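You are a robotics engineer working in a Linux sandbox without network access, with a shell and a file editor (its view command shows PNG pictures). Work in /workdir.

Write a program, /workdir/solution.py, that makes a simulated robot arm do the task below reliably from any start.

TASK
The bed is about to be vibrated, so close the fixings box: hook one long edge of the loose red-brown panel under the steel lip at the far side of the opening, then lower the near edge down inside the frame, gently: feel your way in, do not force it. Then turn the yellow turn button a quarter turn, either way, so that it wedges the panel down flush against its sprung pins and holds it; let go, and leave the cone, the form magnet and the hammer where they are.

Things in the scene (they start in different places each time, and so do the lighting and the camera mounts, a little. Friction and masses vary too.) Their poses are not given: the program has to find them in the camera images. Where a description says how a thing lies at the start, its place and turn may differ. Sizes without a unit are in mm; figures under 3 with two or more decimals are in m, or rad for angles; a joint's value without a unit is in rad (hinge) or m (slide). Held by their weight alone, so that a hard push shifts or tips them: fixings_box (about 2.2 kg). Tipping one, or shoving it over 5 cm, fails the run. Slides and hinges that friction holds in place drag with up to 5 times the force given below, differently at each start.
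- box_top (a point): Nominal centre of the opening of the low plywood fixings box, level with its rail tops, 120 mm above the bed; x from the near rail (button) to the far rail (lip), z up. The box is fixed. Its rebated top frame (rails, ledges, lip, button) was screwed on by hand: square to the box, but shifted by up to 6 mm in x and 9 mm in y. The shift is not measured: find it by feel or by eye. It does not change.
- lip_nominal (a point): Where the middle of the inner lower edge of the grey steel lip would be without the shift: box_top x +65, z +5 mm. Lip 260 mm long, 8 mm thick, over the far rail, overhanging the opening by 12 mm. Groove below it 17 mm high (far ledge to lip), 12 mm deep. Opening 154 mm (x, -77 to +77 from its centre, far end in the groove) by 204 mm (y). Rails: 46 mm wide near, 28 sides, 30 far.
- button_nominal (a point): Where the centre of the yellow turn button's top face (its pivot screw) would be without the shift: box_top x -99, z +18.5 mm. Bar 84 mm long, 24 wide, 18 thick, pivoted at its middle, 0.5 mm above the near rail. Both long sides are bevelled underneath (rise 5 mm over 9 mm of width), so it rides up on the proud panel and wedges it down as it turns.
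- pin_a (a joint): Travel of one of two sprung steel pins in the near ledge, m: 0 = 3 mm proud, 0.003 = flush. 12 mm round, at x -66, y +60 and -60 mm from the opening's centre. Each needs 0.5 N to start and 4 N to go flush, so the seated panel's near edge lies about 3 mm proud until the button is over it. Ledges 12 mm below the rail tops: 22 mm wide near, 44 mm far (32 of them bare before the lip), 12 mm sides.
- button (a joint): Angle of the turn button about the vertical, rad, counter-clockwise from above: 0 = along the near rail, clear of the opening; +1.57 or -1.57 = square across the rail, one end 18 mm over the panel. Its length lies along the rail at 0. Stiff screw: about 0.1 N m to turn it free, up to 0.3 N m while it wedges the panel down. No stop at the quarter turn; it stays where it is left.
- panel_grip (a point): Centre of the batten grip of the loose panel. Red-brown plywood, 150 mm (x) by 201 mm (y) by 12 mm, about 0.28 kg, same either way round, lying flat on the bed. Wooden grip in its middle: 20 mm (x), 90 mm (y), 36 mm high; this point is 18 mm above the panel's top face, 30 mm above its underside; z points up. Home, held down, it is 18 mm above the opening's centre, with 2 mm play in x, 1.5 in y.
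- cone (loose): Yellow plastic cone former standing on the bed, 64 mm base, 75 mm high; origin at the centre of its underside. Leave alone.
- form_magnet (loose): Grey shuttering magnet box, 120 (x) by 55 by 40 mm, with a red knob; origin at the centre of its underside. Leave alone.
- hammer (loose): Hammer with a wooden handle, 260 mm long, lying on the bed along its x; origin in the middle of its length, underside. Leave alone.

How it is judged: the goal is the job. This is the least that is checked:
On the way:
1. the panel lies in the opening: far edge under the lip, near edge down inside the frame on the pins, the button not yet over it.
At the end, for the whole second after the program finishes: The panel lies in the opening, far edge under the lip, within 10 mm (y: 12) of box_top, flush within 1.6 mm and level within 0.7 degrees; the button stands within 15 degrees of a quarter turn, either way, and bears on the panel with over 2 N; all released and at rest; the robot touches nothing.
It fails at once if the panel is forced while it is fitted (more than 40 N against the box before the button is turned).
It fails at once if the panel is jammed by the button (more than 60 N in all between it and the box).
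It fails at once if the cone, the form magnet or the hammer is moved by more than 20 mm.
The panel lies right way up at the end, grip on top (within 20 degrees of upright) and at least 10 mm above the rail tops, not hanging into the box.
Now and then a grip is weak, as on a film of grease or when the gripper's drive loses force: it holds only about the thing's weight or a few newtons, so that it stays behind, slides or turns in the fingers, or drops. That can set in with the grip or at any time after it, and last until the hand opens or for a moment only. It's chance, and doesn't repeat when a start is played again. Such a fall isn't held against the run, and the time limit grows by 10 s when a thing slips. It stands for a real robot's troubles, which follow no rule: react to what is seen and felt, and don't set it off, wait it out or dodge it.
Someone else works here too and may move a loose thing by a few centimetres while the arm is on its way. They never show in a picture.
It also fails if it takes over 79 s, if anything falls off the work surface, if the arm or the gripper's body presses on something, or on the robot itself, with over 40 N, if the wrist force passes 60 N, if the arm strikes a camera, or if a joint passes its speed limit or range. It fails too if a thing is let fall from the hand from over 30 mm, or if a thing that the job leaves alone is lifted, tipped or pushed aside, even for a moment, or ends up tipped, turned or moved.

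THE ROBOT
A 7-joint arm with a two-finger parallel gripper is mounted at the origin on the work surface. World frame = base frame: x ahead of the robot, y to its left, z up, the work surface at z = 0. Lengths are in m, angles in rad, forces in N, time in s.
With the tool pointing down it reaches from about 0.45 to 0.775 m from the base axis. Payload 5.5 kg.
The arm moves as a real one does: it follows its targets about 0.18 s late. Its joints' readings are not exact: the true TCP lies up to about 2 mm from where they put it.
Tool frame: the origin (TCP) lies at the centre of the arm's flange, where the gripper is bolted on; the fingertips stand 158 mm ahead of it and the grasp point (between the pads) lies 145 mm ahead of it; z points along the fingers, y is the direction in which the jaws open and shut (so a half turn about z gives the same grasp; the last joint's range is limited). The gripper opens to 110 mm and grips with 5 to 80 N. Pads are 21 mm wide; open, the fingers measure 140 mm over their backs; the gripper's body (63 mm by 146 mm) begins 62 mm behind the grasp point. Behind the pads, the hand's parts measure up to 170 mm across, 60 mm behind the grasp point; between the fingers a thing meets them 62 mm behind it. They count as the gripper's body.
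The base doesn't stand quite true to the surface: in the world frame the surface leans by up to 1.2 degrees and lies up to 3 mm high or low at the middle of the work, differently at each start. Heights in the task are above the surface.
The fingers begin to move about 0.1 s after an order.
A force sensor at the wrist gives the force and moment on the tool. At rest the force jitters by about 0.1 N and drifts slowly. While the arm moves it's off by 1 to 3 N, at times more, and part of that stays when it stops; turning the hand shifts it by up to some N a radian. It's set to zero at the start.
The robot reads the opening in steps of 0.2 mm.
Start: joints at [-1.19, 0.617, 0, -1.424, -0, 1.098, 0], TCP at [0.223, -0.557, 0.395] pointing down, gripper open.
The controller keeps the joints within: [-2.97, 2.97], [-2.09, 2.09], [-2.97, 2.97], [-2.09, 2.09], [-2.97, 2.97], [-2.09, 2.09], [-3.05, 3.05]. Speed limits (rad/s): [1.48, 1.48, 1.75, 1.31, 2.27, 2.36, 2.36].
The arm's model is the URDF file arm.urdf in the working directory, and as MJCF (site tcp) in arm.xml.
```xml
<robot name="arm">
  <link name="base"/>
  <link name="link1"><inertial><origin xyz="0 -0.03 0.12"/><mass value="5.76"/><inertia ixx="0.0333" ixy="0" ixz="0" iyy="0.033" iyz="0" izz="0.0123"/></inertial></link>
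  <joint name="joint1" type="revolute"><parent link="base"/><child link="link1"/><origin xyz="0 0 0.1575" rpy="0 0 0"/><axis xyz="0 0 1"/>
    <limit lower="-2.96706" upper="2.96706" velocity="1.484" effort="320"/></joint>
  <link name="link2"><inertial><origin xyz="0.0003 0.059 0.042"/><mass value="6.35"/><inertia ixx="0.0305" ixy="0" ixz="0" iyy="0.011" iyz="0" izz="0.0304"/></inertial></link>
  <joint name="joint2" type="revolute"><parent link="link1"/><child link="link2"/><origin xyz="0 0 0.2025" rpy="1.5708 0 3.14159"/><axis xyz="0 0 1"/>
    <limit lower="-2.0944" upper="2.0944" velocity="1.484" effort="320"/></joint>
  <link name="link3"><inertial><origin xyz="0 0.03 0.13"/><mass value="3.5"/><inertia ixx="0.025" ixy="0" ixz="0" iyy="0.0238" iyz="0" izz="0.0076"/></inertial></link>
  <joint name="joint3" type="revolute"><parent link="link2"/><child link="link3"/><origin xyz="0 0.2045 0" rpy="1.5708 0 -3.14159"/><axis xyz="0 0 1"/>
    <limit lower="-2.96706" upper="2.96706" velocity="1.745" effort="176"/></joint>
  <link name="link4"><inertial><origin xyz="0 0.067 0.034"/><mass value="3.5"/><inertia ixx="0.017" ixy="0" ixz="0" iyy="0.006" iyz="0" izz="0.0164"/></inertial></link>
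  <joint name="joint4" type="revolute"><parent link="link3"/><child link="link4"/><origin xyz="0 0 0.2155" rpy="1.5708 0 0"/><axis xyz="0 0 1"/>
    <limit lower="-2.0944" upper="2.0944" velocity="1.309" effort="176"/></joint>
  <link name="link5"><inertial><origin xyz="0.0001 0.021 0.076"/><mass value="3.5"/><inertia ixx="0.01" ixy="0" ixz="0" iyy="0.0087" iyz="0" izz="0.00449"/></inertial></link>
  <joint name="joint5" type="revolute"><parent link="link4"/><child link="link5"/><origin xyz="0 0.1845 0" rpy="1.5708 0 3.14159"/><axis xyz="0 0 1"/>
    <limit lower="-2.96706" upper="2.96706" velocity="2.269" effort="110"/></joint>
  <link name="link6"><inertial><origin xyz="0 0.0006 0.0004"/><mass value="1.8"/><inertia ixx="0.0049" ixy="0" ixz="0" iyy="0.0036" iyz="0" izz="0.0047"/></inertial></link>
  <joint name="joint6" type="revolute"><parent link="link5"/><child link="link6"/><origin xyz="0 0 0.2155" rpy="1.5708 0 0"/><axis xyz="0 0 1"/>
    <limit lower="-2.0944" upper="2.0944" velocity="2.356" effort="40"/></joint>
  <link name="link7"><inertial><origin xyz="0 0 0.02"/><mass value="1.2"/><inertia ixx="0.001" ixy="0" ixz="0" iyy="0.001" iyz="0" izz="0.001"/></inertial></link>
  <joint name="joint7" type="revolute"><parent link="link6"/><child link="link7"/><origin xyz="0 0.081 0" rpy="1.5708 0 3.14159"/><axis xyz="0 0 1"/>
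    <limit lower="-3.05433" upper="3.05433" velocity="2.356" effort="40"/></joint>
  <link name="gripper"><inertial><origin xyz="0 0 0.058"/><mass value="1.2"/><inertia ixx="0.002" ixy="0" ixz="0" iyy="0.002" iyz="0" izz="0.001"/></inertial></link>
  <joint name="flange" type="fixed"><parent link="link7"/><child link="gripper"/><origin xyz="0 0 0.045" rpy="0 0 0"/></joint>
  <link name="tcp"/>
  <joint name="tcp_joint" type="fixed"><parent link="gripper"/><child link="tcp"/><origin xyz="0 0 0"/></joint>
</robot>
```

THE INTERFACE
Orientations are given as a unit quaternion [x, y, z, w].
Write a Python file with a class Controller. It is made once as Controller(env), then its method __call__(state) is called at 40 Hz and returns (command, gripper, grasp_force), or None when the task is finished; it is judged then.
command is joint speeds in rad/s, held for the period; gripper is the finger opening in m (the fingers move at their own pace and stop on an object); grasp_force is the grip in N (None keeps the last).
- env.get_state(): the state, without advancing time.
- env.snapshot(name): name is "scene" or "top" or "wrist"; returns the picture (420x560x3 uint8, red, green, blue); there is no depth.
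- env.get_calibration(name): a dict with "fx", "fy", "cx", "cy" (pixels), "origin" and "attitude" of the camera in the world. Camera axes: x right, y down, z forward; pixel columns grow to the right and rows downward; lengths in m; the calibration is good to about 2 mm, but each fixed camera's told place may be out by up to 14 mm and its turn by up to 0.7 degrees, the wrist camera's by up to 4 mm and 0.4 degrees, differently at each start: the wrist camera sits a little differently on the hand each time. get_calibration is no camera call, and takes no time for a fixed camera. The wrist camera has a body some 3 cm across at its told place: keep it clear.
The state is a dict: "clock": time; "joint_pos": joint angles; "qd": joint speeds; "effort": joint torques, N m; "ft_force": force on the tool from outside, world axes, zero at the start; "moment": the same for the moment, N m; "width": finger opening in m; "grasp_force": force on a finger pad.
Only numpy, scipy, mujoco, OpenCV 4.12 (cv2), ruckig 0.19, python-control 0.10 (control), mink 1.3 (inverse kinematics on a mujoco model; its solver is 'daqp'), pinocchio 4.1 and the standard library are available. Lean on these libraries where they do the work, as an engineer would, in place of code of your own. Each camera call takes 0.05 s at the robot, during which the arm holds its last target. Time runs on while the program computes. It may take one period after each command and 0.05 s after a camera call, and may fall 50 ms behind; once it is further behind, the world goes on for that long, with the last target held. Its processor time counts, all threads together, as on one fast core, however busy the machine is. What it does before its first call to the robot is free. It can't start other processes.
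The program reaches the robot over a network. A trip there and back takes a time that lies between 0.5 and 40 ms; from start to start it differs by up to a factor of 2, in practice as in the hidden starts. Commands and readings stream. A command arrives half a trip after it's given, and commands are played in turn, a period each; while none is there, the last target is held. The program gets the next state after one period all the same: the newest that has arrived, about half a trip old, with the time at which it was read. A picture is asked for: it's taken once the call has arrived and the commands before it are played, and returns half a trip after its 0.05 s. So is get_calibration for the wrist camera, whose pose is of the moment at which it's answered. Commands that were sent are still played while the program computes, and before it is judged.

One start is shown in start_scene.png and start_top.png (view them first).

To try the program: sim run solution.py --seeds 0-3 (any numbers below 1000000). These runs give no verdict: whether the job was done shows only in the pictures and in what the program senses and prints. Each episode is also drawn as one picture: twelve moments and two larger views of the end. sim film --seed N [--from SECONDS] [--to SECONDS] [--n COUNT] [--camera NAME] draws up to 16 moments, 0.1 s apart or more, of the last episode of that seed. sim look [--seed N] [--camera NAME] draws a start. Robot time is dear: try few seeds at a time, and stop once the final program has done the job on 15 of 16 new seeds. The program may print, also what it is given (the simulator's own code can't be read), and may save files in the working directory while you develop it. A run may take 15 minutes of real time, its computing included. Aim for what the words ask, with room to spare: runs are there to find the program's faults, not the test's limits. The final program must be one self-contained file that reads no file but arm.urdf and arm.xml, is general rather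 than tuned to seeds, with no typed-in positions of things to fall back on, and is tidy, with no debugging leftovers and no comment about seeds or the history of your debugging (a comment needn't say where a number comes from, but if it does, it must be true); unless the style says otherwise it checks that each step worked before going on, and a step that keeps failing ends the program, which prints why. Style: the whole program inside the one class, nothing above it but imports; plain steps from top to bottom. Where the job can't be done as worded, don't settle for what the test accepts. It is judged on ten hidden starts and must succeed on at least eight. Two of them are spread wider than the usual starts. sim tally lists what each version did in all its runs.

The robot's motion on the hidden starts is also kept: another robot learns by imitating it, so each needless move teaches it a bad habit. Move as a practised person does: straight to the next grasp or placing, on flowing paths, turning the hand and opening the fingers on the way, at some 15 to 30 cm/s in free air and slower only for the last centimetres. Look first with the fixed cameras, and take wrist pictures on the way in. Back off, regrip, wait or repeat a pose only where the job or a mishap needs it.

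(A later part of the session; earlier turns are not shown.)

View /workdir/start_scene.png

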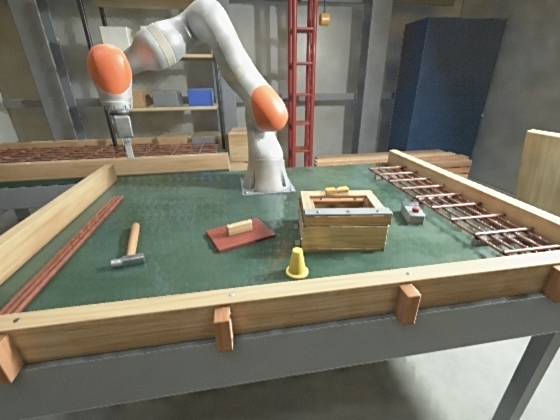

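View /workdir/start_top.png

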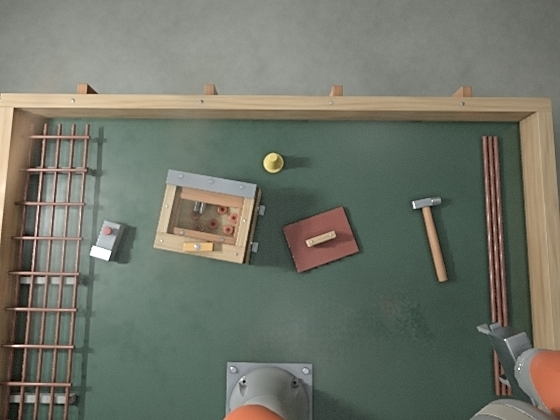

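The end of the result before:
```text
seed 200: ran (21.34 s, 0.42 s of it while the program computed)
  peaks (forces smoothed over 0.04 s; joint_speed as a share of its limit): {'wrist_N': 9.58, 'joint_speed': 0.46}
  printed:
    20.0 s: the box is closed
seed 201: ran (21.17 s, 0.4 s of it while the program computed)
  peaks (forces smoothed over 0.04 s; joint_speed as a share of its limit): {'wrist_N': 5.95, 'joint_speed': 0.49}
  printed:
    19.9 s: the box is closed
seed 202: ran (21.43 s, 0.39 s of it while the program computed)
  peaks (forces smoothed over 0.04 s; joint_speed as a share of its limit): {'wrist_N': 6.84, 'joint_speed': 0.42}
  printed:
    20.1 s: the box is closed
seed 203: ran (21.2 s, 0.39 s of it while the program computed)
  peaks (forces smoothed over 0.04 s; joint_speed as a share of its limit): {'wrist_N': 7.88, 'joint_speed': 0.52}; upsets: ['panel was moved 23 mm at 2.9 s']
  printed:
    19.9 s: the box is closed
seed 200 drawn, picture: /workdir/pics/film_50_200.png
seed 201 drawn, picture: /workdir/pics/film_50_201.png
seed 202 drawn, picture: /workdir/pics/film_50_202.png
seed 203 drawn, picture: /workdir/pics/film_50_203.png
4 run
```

```bash
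cd /workdir && sim run solution.py --seeds 204-207; cat > dev/ends.py <<'EOF'
import sys,glob,cv2,numpy as np,os
ims=[]
for s in range(int(sys.argv[1]),int(sys.argv[2])+1):
    f=max(glob.glob(f'pics/film_*_{s}.png'),key=os.path.getmtime); im=cv2.imread(f)[675:].copy(); cv2.putText(im,str(s),(620,430),0,1.2,(255,255,255),2); ims.append(im)
cv2.imwrite('m.png',np.vstack([np.hstack(ims[i:i+2]) for i in range(0,len(ims),2)]))
EOF
python dev/ends.py 200 207
```

View /workdir/m.png

```text
seed 204: ran (21.88 s, 0.4 s of it while the program computed)
  peaks (forces smoothed over 0.04 s; joint_speed as a share of its limit): {'wrist_N': 5.69, 'joint_speed': 0.42}
  printed:
    20.6 s: the box is closed
seed 205: ran (21.55 s, 0.38 s of it while the program computed)
  peaks (forces smoothed over 0.04 s; joint_speed as a share of its limit): {'wrist_N': 6.68, 'joint_speed': 0.46}; upsets: ['panel was moved 21 mm at 2.7 s']
  printed:
    20.2 s: the box is closed
seed 206: ran (21.04 s, 0.38 s of it while the program computed)
  peaks (forces smoothed over 0.04 s; joint_speed as a share of its limit): {'wrist_N': 9.09, 'joint_speed': 0.42}; upsets: ['panel was moved 22 mm at 3.0 s']
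  printed:
    19.7 s: the box is closed
seed 207: ran (21.67 s, 0.37 s of it while the program computed)
  peaks (forces smoothed over 0.04 s; joint_speed as a share of its limit): {'wrist_N': 5.48, 'joint_speed': 0.42}; upsets: ['panel was moved 16 mm at 1.8 s']
  printed:
    20.4 s: the box is closed
seed 204 drawn, picture: /workdir/pics/film_54_204.png
seed 205 drawn, picture: /workdir/pics/film_54_205.png
seed 206 drawn, picture: /workdir/pics/film_54_206.png
seed 207 drawn, picture: /workdir/pics/film_54_207.png
4 run
```

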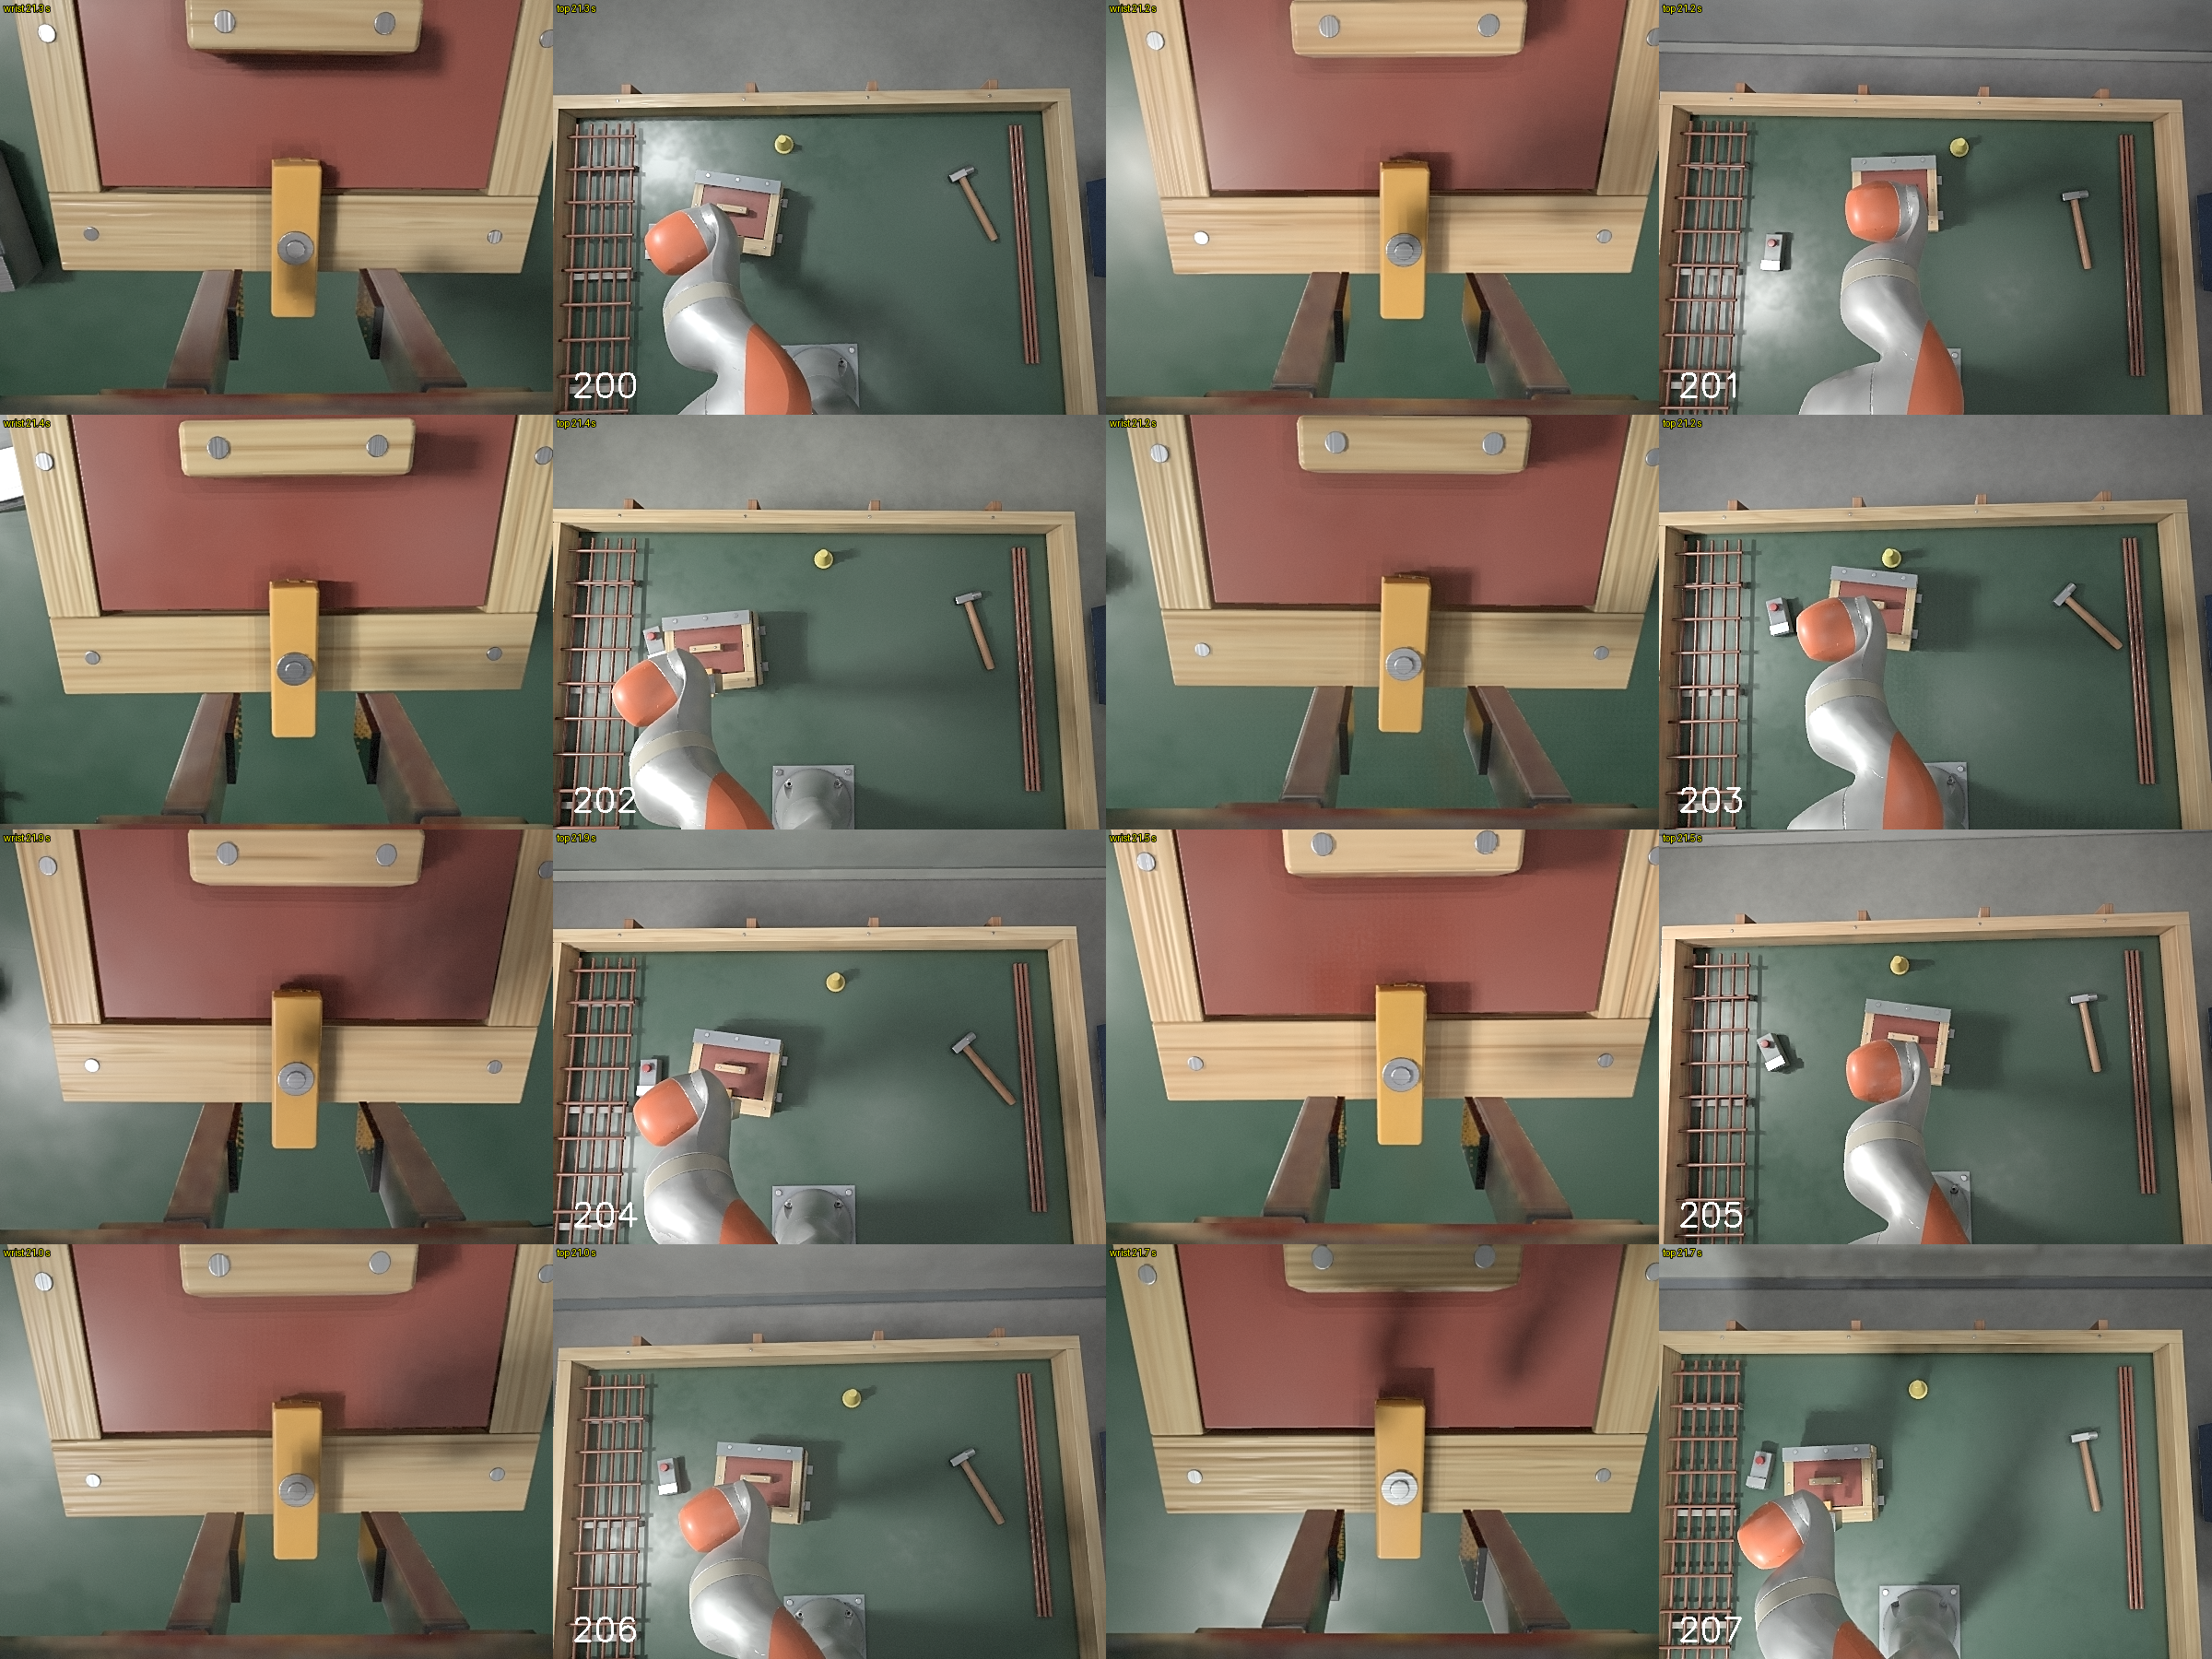

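```bash
cd /workdir && sim run solution.py --seeds 208-211
```

```text
seed 208: ran (21.45 s, 0.39 s of it while the program computed)
  peaks (forces smoothed over 0.04 s; joint_speed as a share of its limit): {'wrist_N': 8.58, 'joint_speed': 0.45}
  printed:
    20.1 s: the box is closed
seed 209: ran (23.12 s, 0.38 s of it while the program computed)
  peaks (forces smoothed over 0.04 s; joint_speed as a share of its limit): {'wrist_N': 5.34, 'joint_speed': 0.5}
  printed:
    21.8 s: the box is closed
seed 210: ran (23.04 s, 0.38 s of it while the program computed)
  peaks (forces smoothed over 0.04 s; joint_speed as a share of its limit): {'wrist_N': 5.78, 'joint_speed': 0.42}; upsets: ['panel was moved 23 mm at 3.7 s']
  printed:
    21.7 s: the box is closed
seed 211: ran (23.96 s, 0.38 s of it while the program computed)
  peaks (forces smoothed over 0.04 s; joint_speed as a share of its limit): {'wrist_N': 11.27, 'joint_speed': 0.42}; upsets: ['panel was moved 22 mm at 2.9 s']
  printed:
    5.3 s: the grip on the panel has given way
    22.6 s: the box is closed
seed 208 drawn, picture: /workdir/pics/film_58_208.png
seed 209 drawn, picture: /workdir/pics/film_58_209.png
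seed 210 drawn, picture: /workdir/pics/film_58_210.png
seed 211 drawn, picture: /workdir/pics/film_58_211.png
4 run
```

```bash
cd /workdir && sim run solution.py --seeds 212-215; python dev/ends.py 208 215; sim tally | tail -4
```

View /workdir/m.png

```text
seed 212: ran (23.18 s, 0.4 s of it while the program computed)
  peaks (forces smoothed over 0.04 s; joint_speed as a share of its limit): {'wrist_N': 8.12, 'joint_speed': 0.42}
  printed:
    21.9 s: the box is closed
seed 213: ran (23.02 s, 0.42 s of it while the program computed)
  peaks (forces smoothed over 0.04 s; joint_speed as a share of its limit): {'wrist_N': 6.0, 'joint_speed': 0.5}
  printed:
    21.7 s: the box is closed
seed 214: ran (34.12 s, 0.38 s of it while the program computed)
  peaks (forces smoothed over 0.04 s; joint_speed as a share of its limit): {'wrist_N': 12.03, 'joint_speed': 0.49}; upsets: ['panel was moved 24 mm at 2.6 s']
  printed:
    11.0 s: the panel did not go in as expected
    19.5 s: the panel did not go in as expected
    32.8 s: the box is closed
seed 215: ran (20.99 s, 0.38 s of it while the program computed)
  peaks (forces smoothed over 0.04 s; joint_speed as a share of its limit): {'wrist_N': 5.91, 'joint_speed': 0.42}; upsets: ['panel was moved 25 mm at 2.2 s']
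  printed:
    19.7 s: the box is closed
seed 212 drawn, picture: /workdir/pics/film_62_212.png
seed 213 drawn, picture: /workdir/pics/film_62_213.png
seed 214 drawn, picture: /workdir/pics/film_62_214.png
seed 215 drawn, picture: /workdir/pics/film_62_215.png
4 run
version 23, dev/dbg.py: 1 runs, on seeds 31; peak wrist force 10 N, highest fall 4 mm, largest shift of a thing to be left alone 0 mm
version 24, solution.py: 4 runs, on seeds 100-103; peak wrist force 9 N, highest fall 1 mm, largest shift of a thing to be left alone 0 mm
version 25, dev/dbg.py: 2 runs, on seeds 102-103; peak wrist force 6 N, highest fall 0 mm, largest shift of a thing to be left alone 0 mm
version 26, solution.py as it stands: 16 runs, on seeds 200-215; peak wrist force 12 N, highest fall 0 mm, largest shift of a thing to be left alone 0 mm
```

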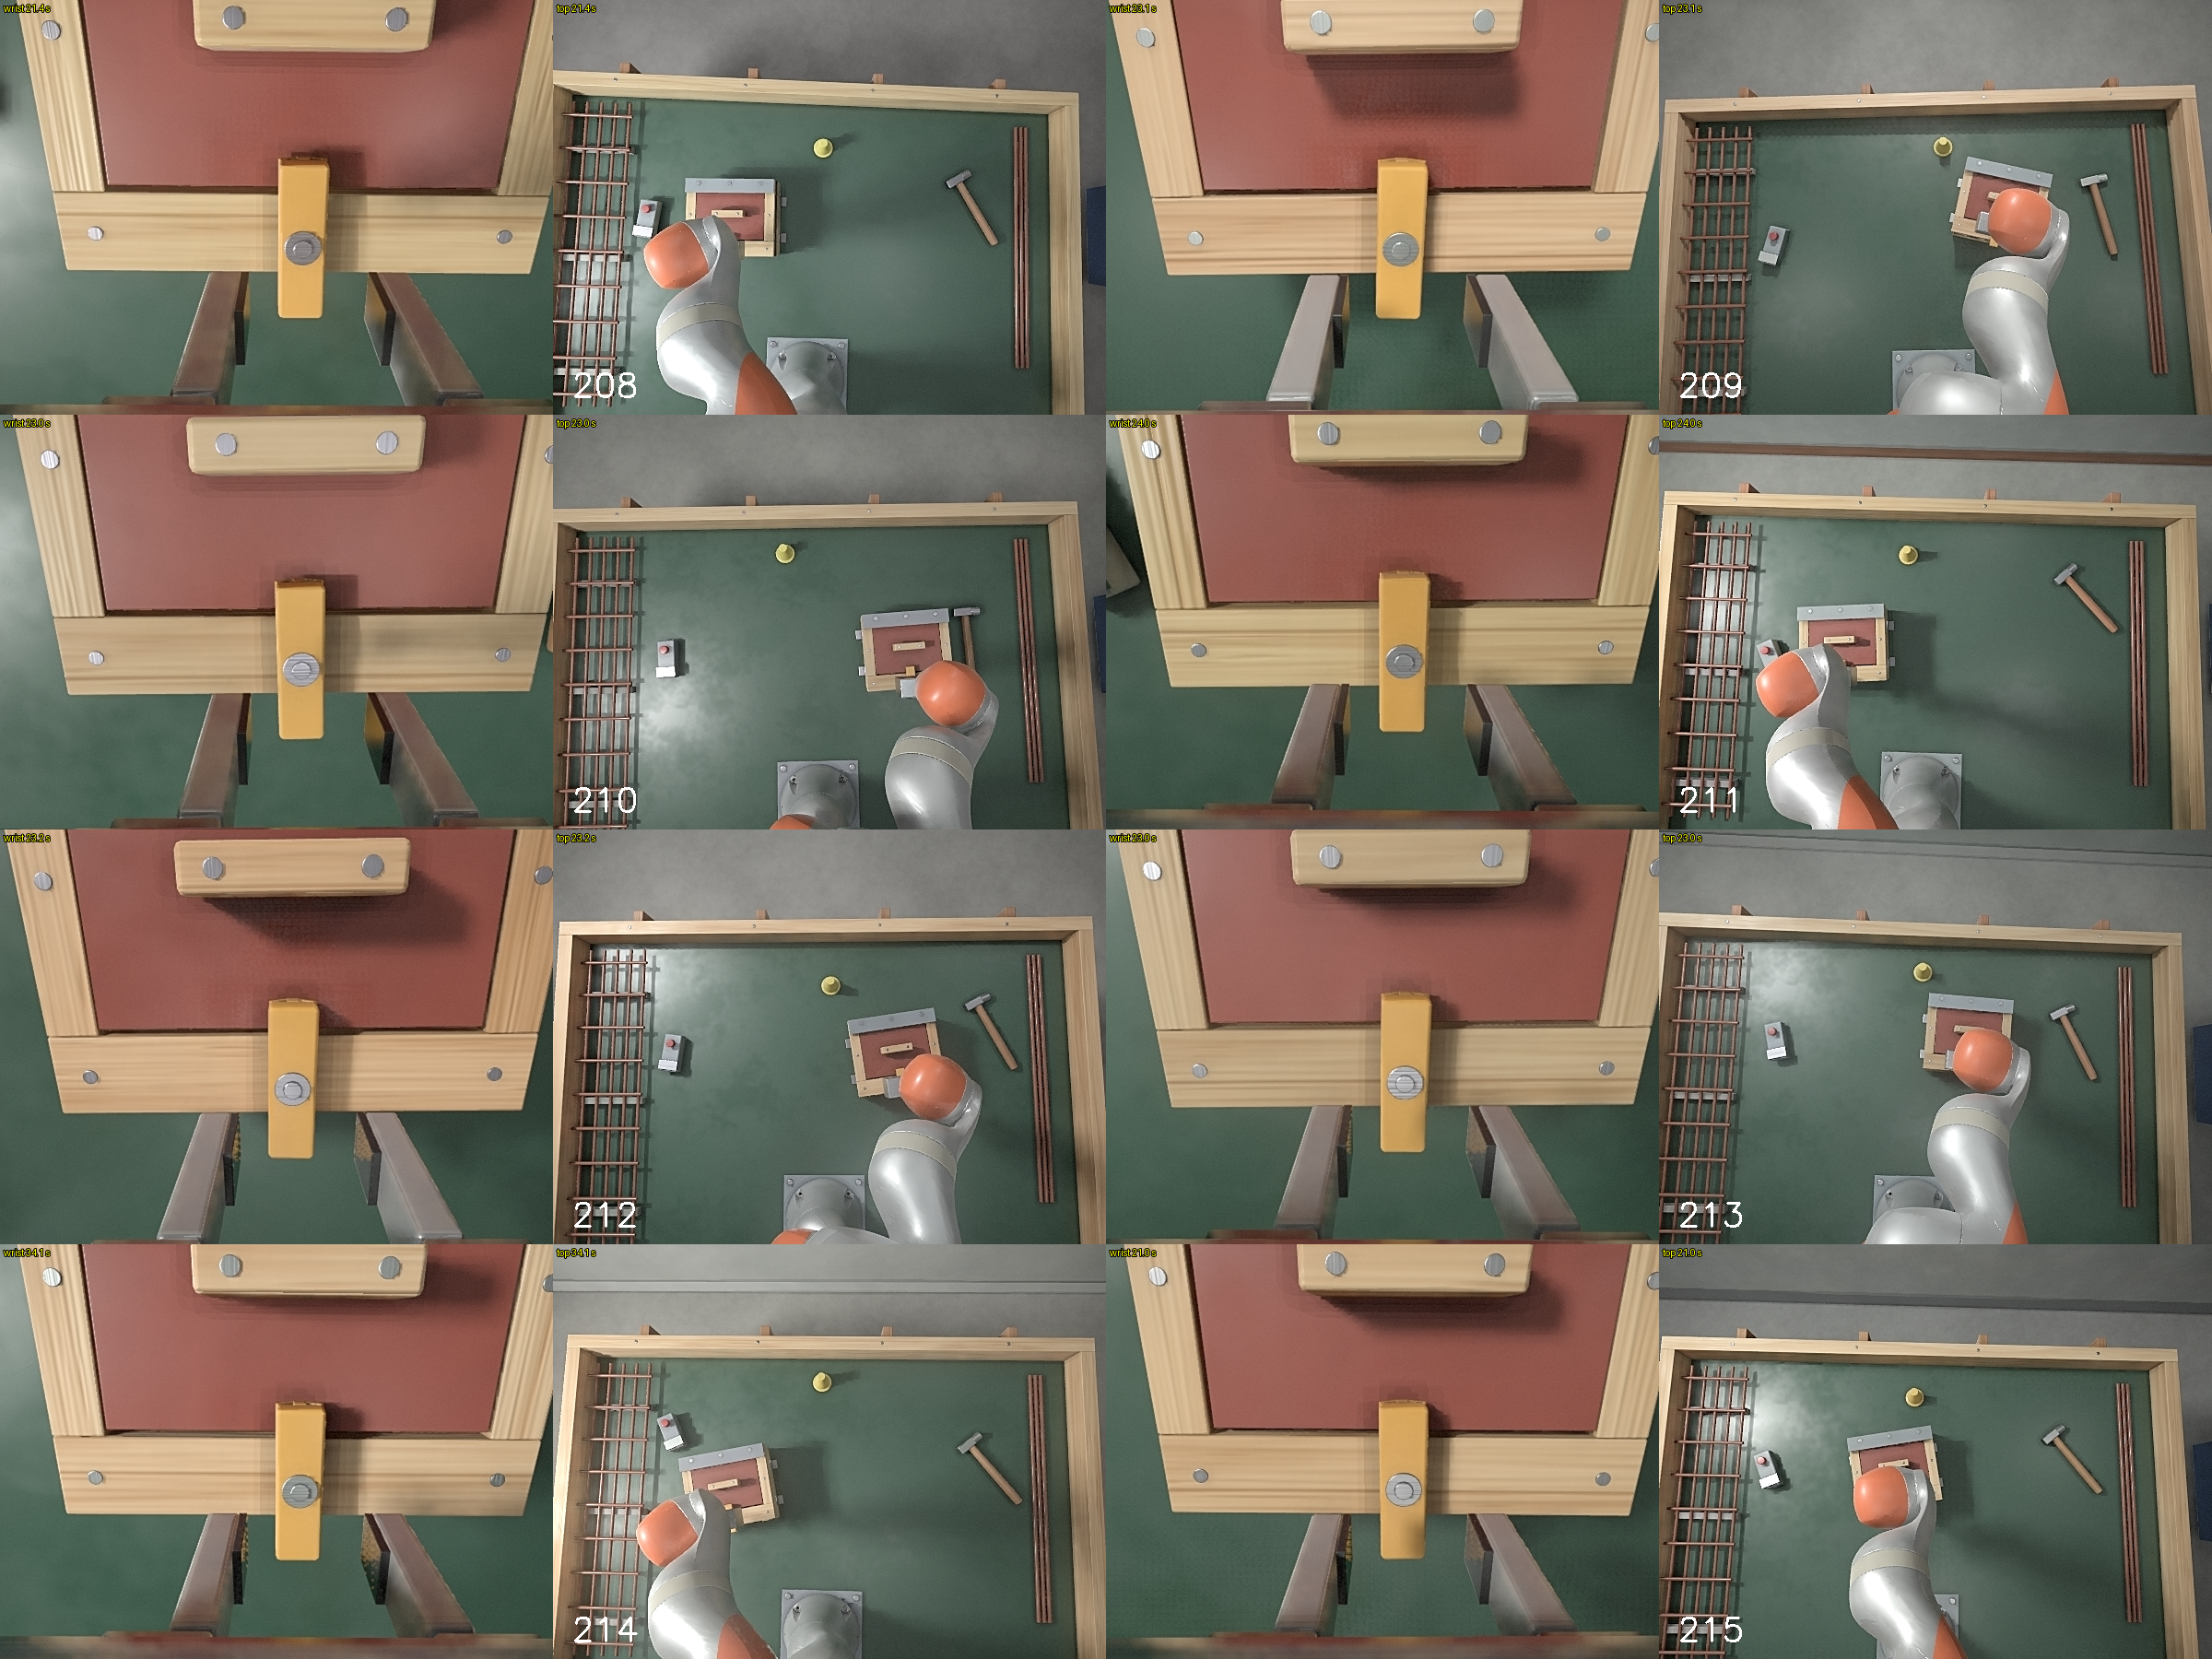

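```bash
cd /workdir && sim film --seed 214 --from 7 --to 22 --n 16 --camera wrist | tee /tmp/o; cp $(grep -o '/workdir/pics/[^ ]*png' /tmp/o) m.png; diff solution.py dev/v_final2.py && grep -n -i "seed\|debug\|open(" solution.py; grep -n "^[^ ]" solution.py
```

View /workdir/m.png

```text
picture: /workdir/pics/part_1_214.png
1:import itertools
2:from collections import deque
3:from types import SimpleNamespace
5:import cv2
6:import mink
7:import mujoco
8:import numpy as np
9:import ruckig
10:from numpy.linalg import inv, norm
11:from scipy.interpolate import CubicHermiteSpline
12:from scipy.spatial.transform import Rotation
15:class Controller:
```

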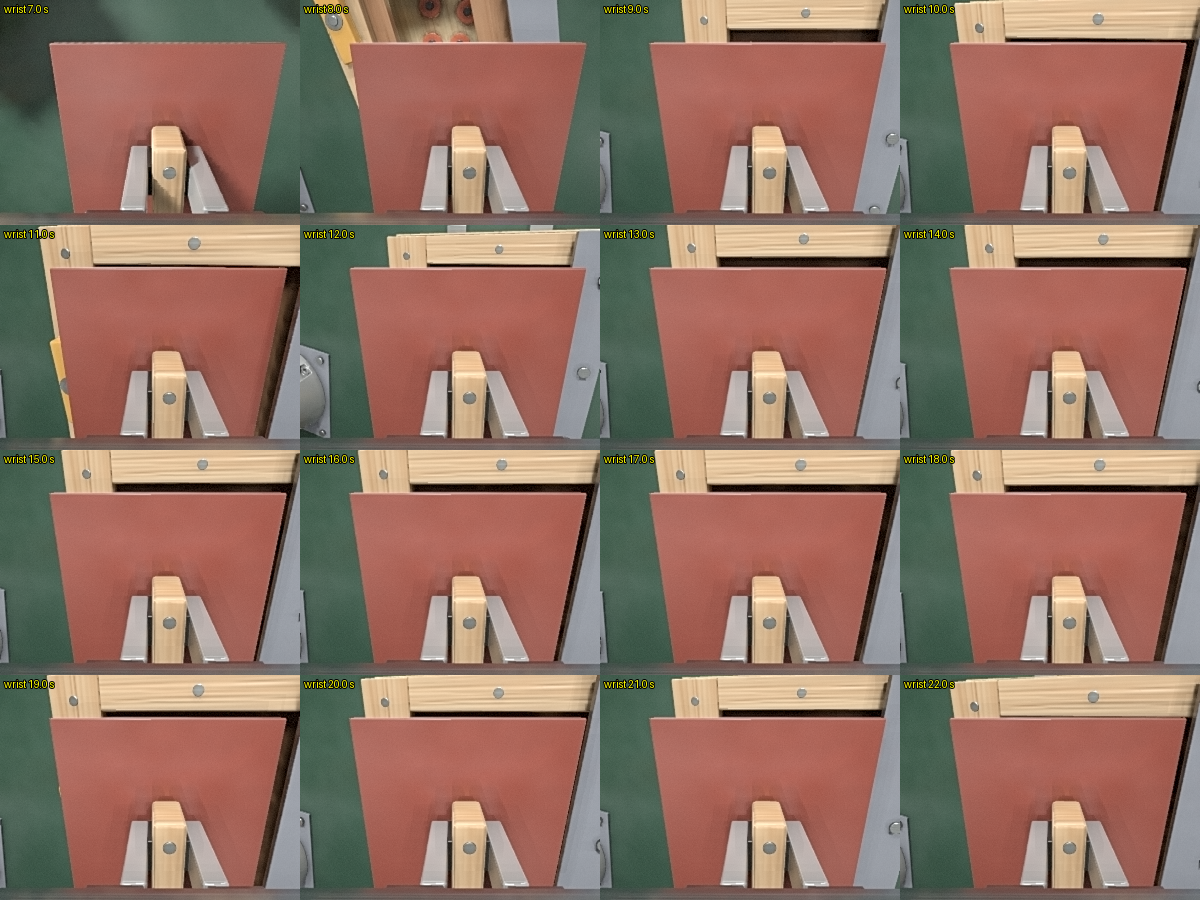

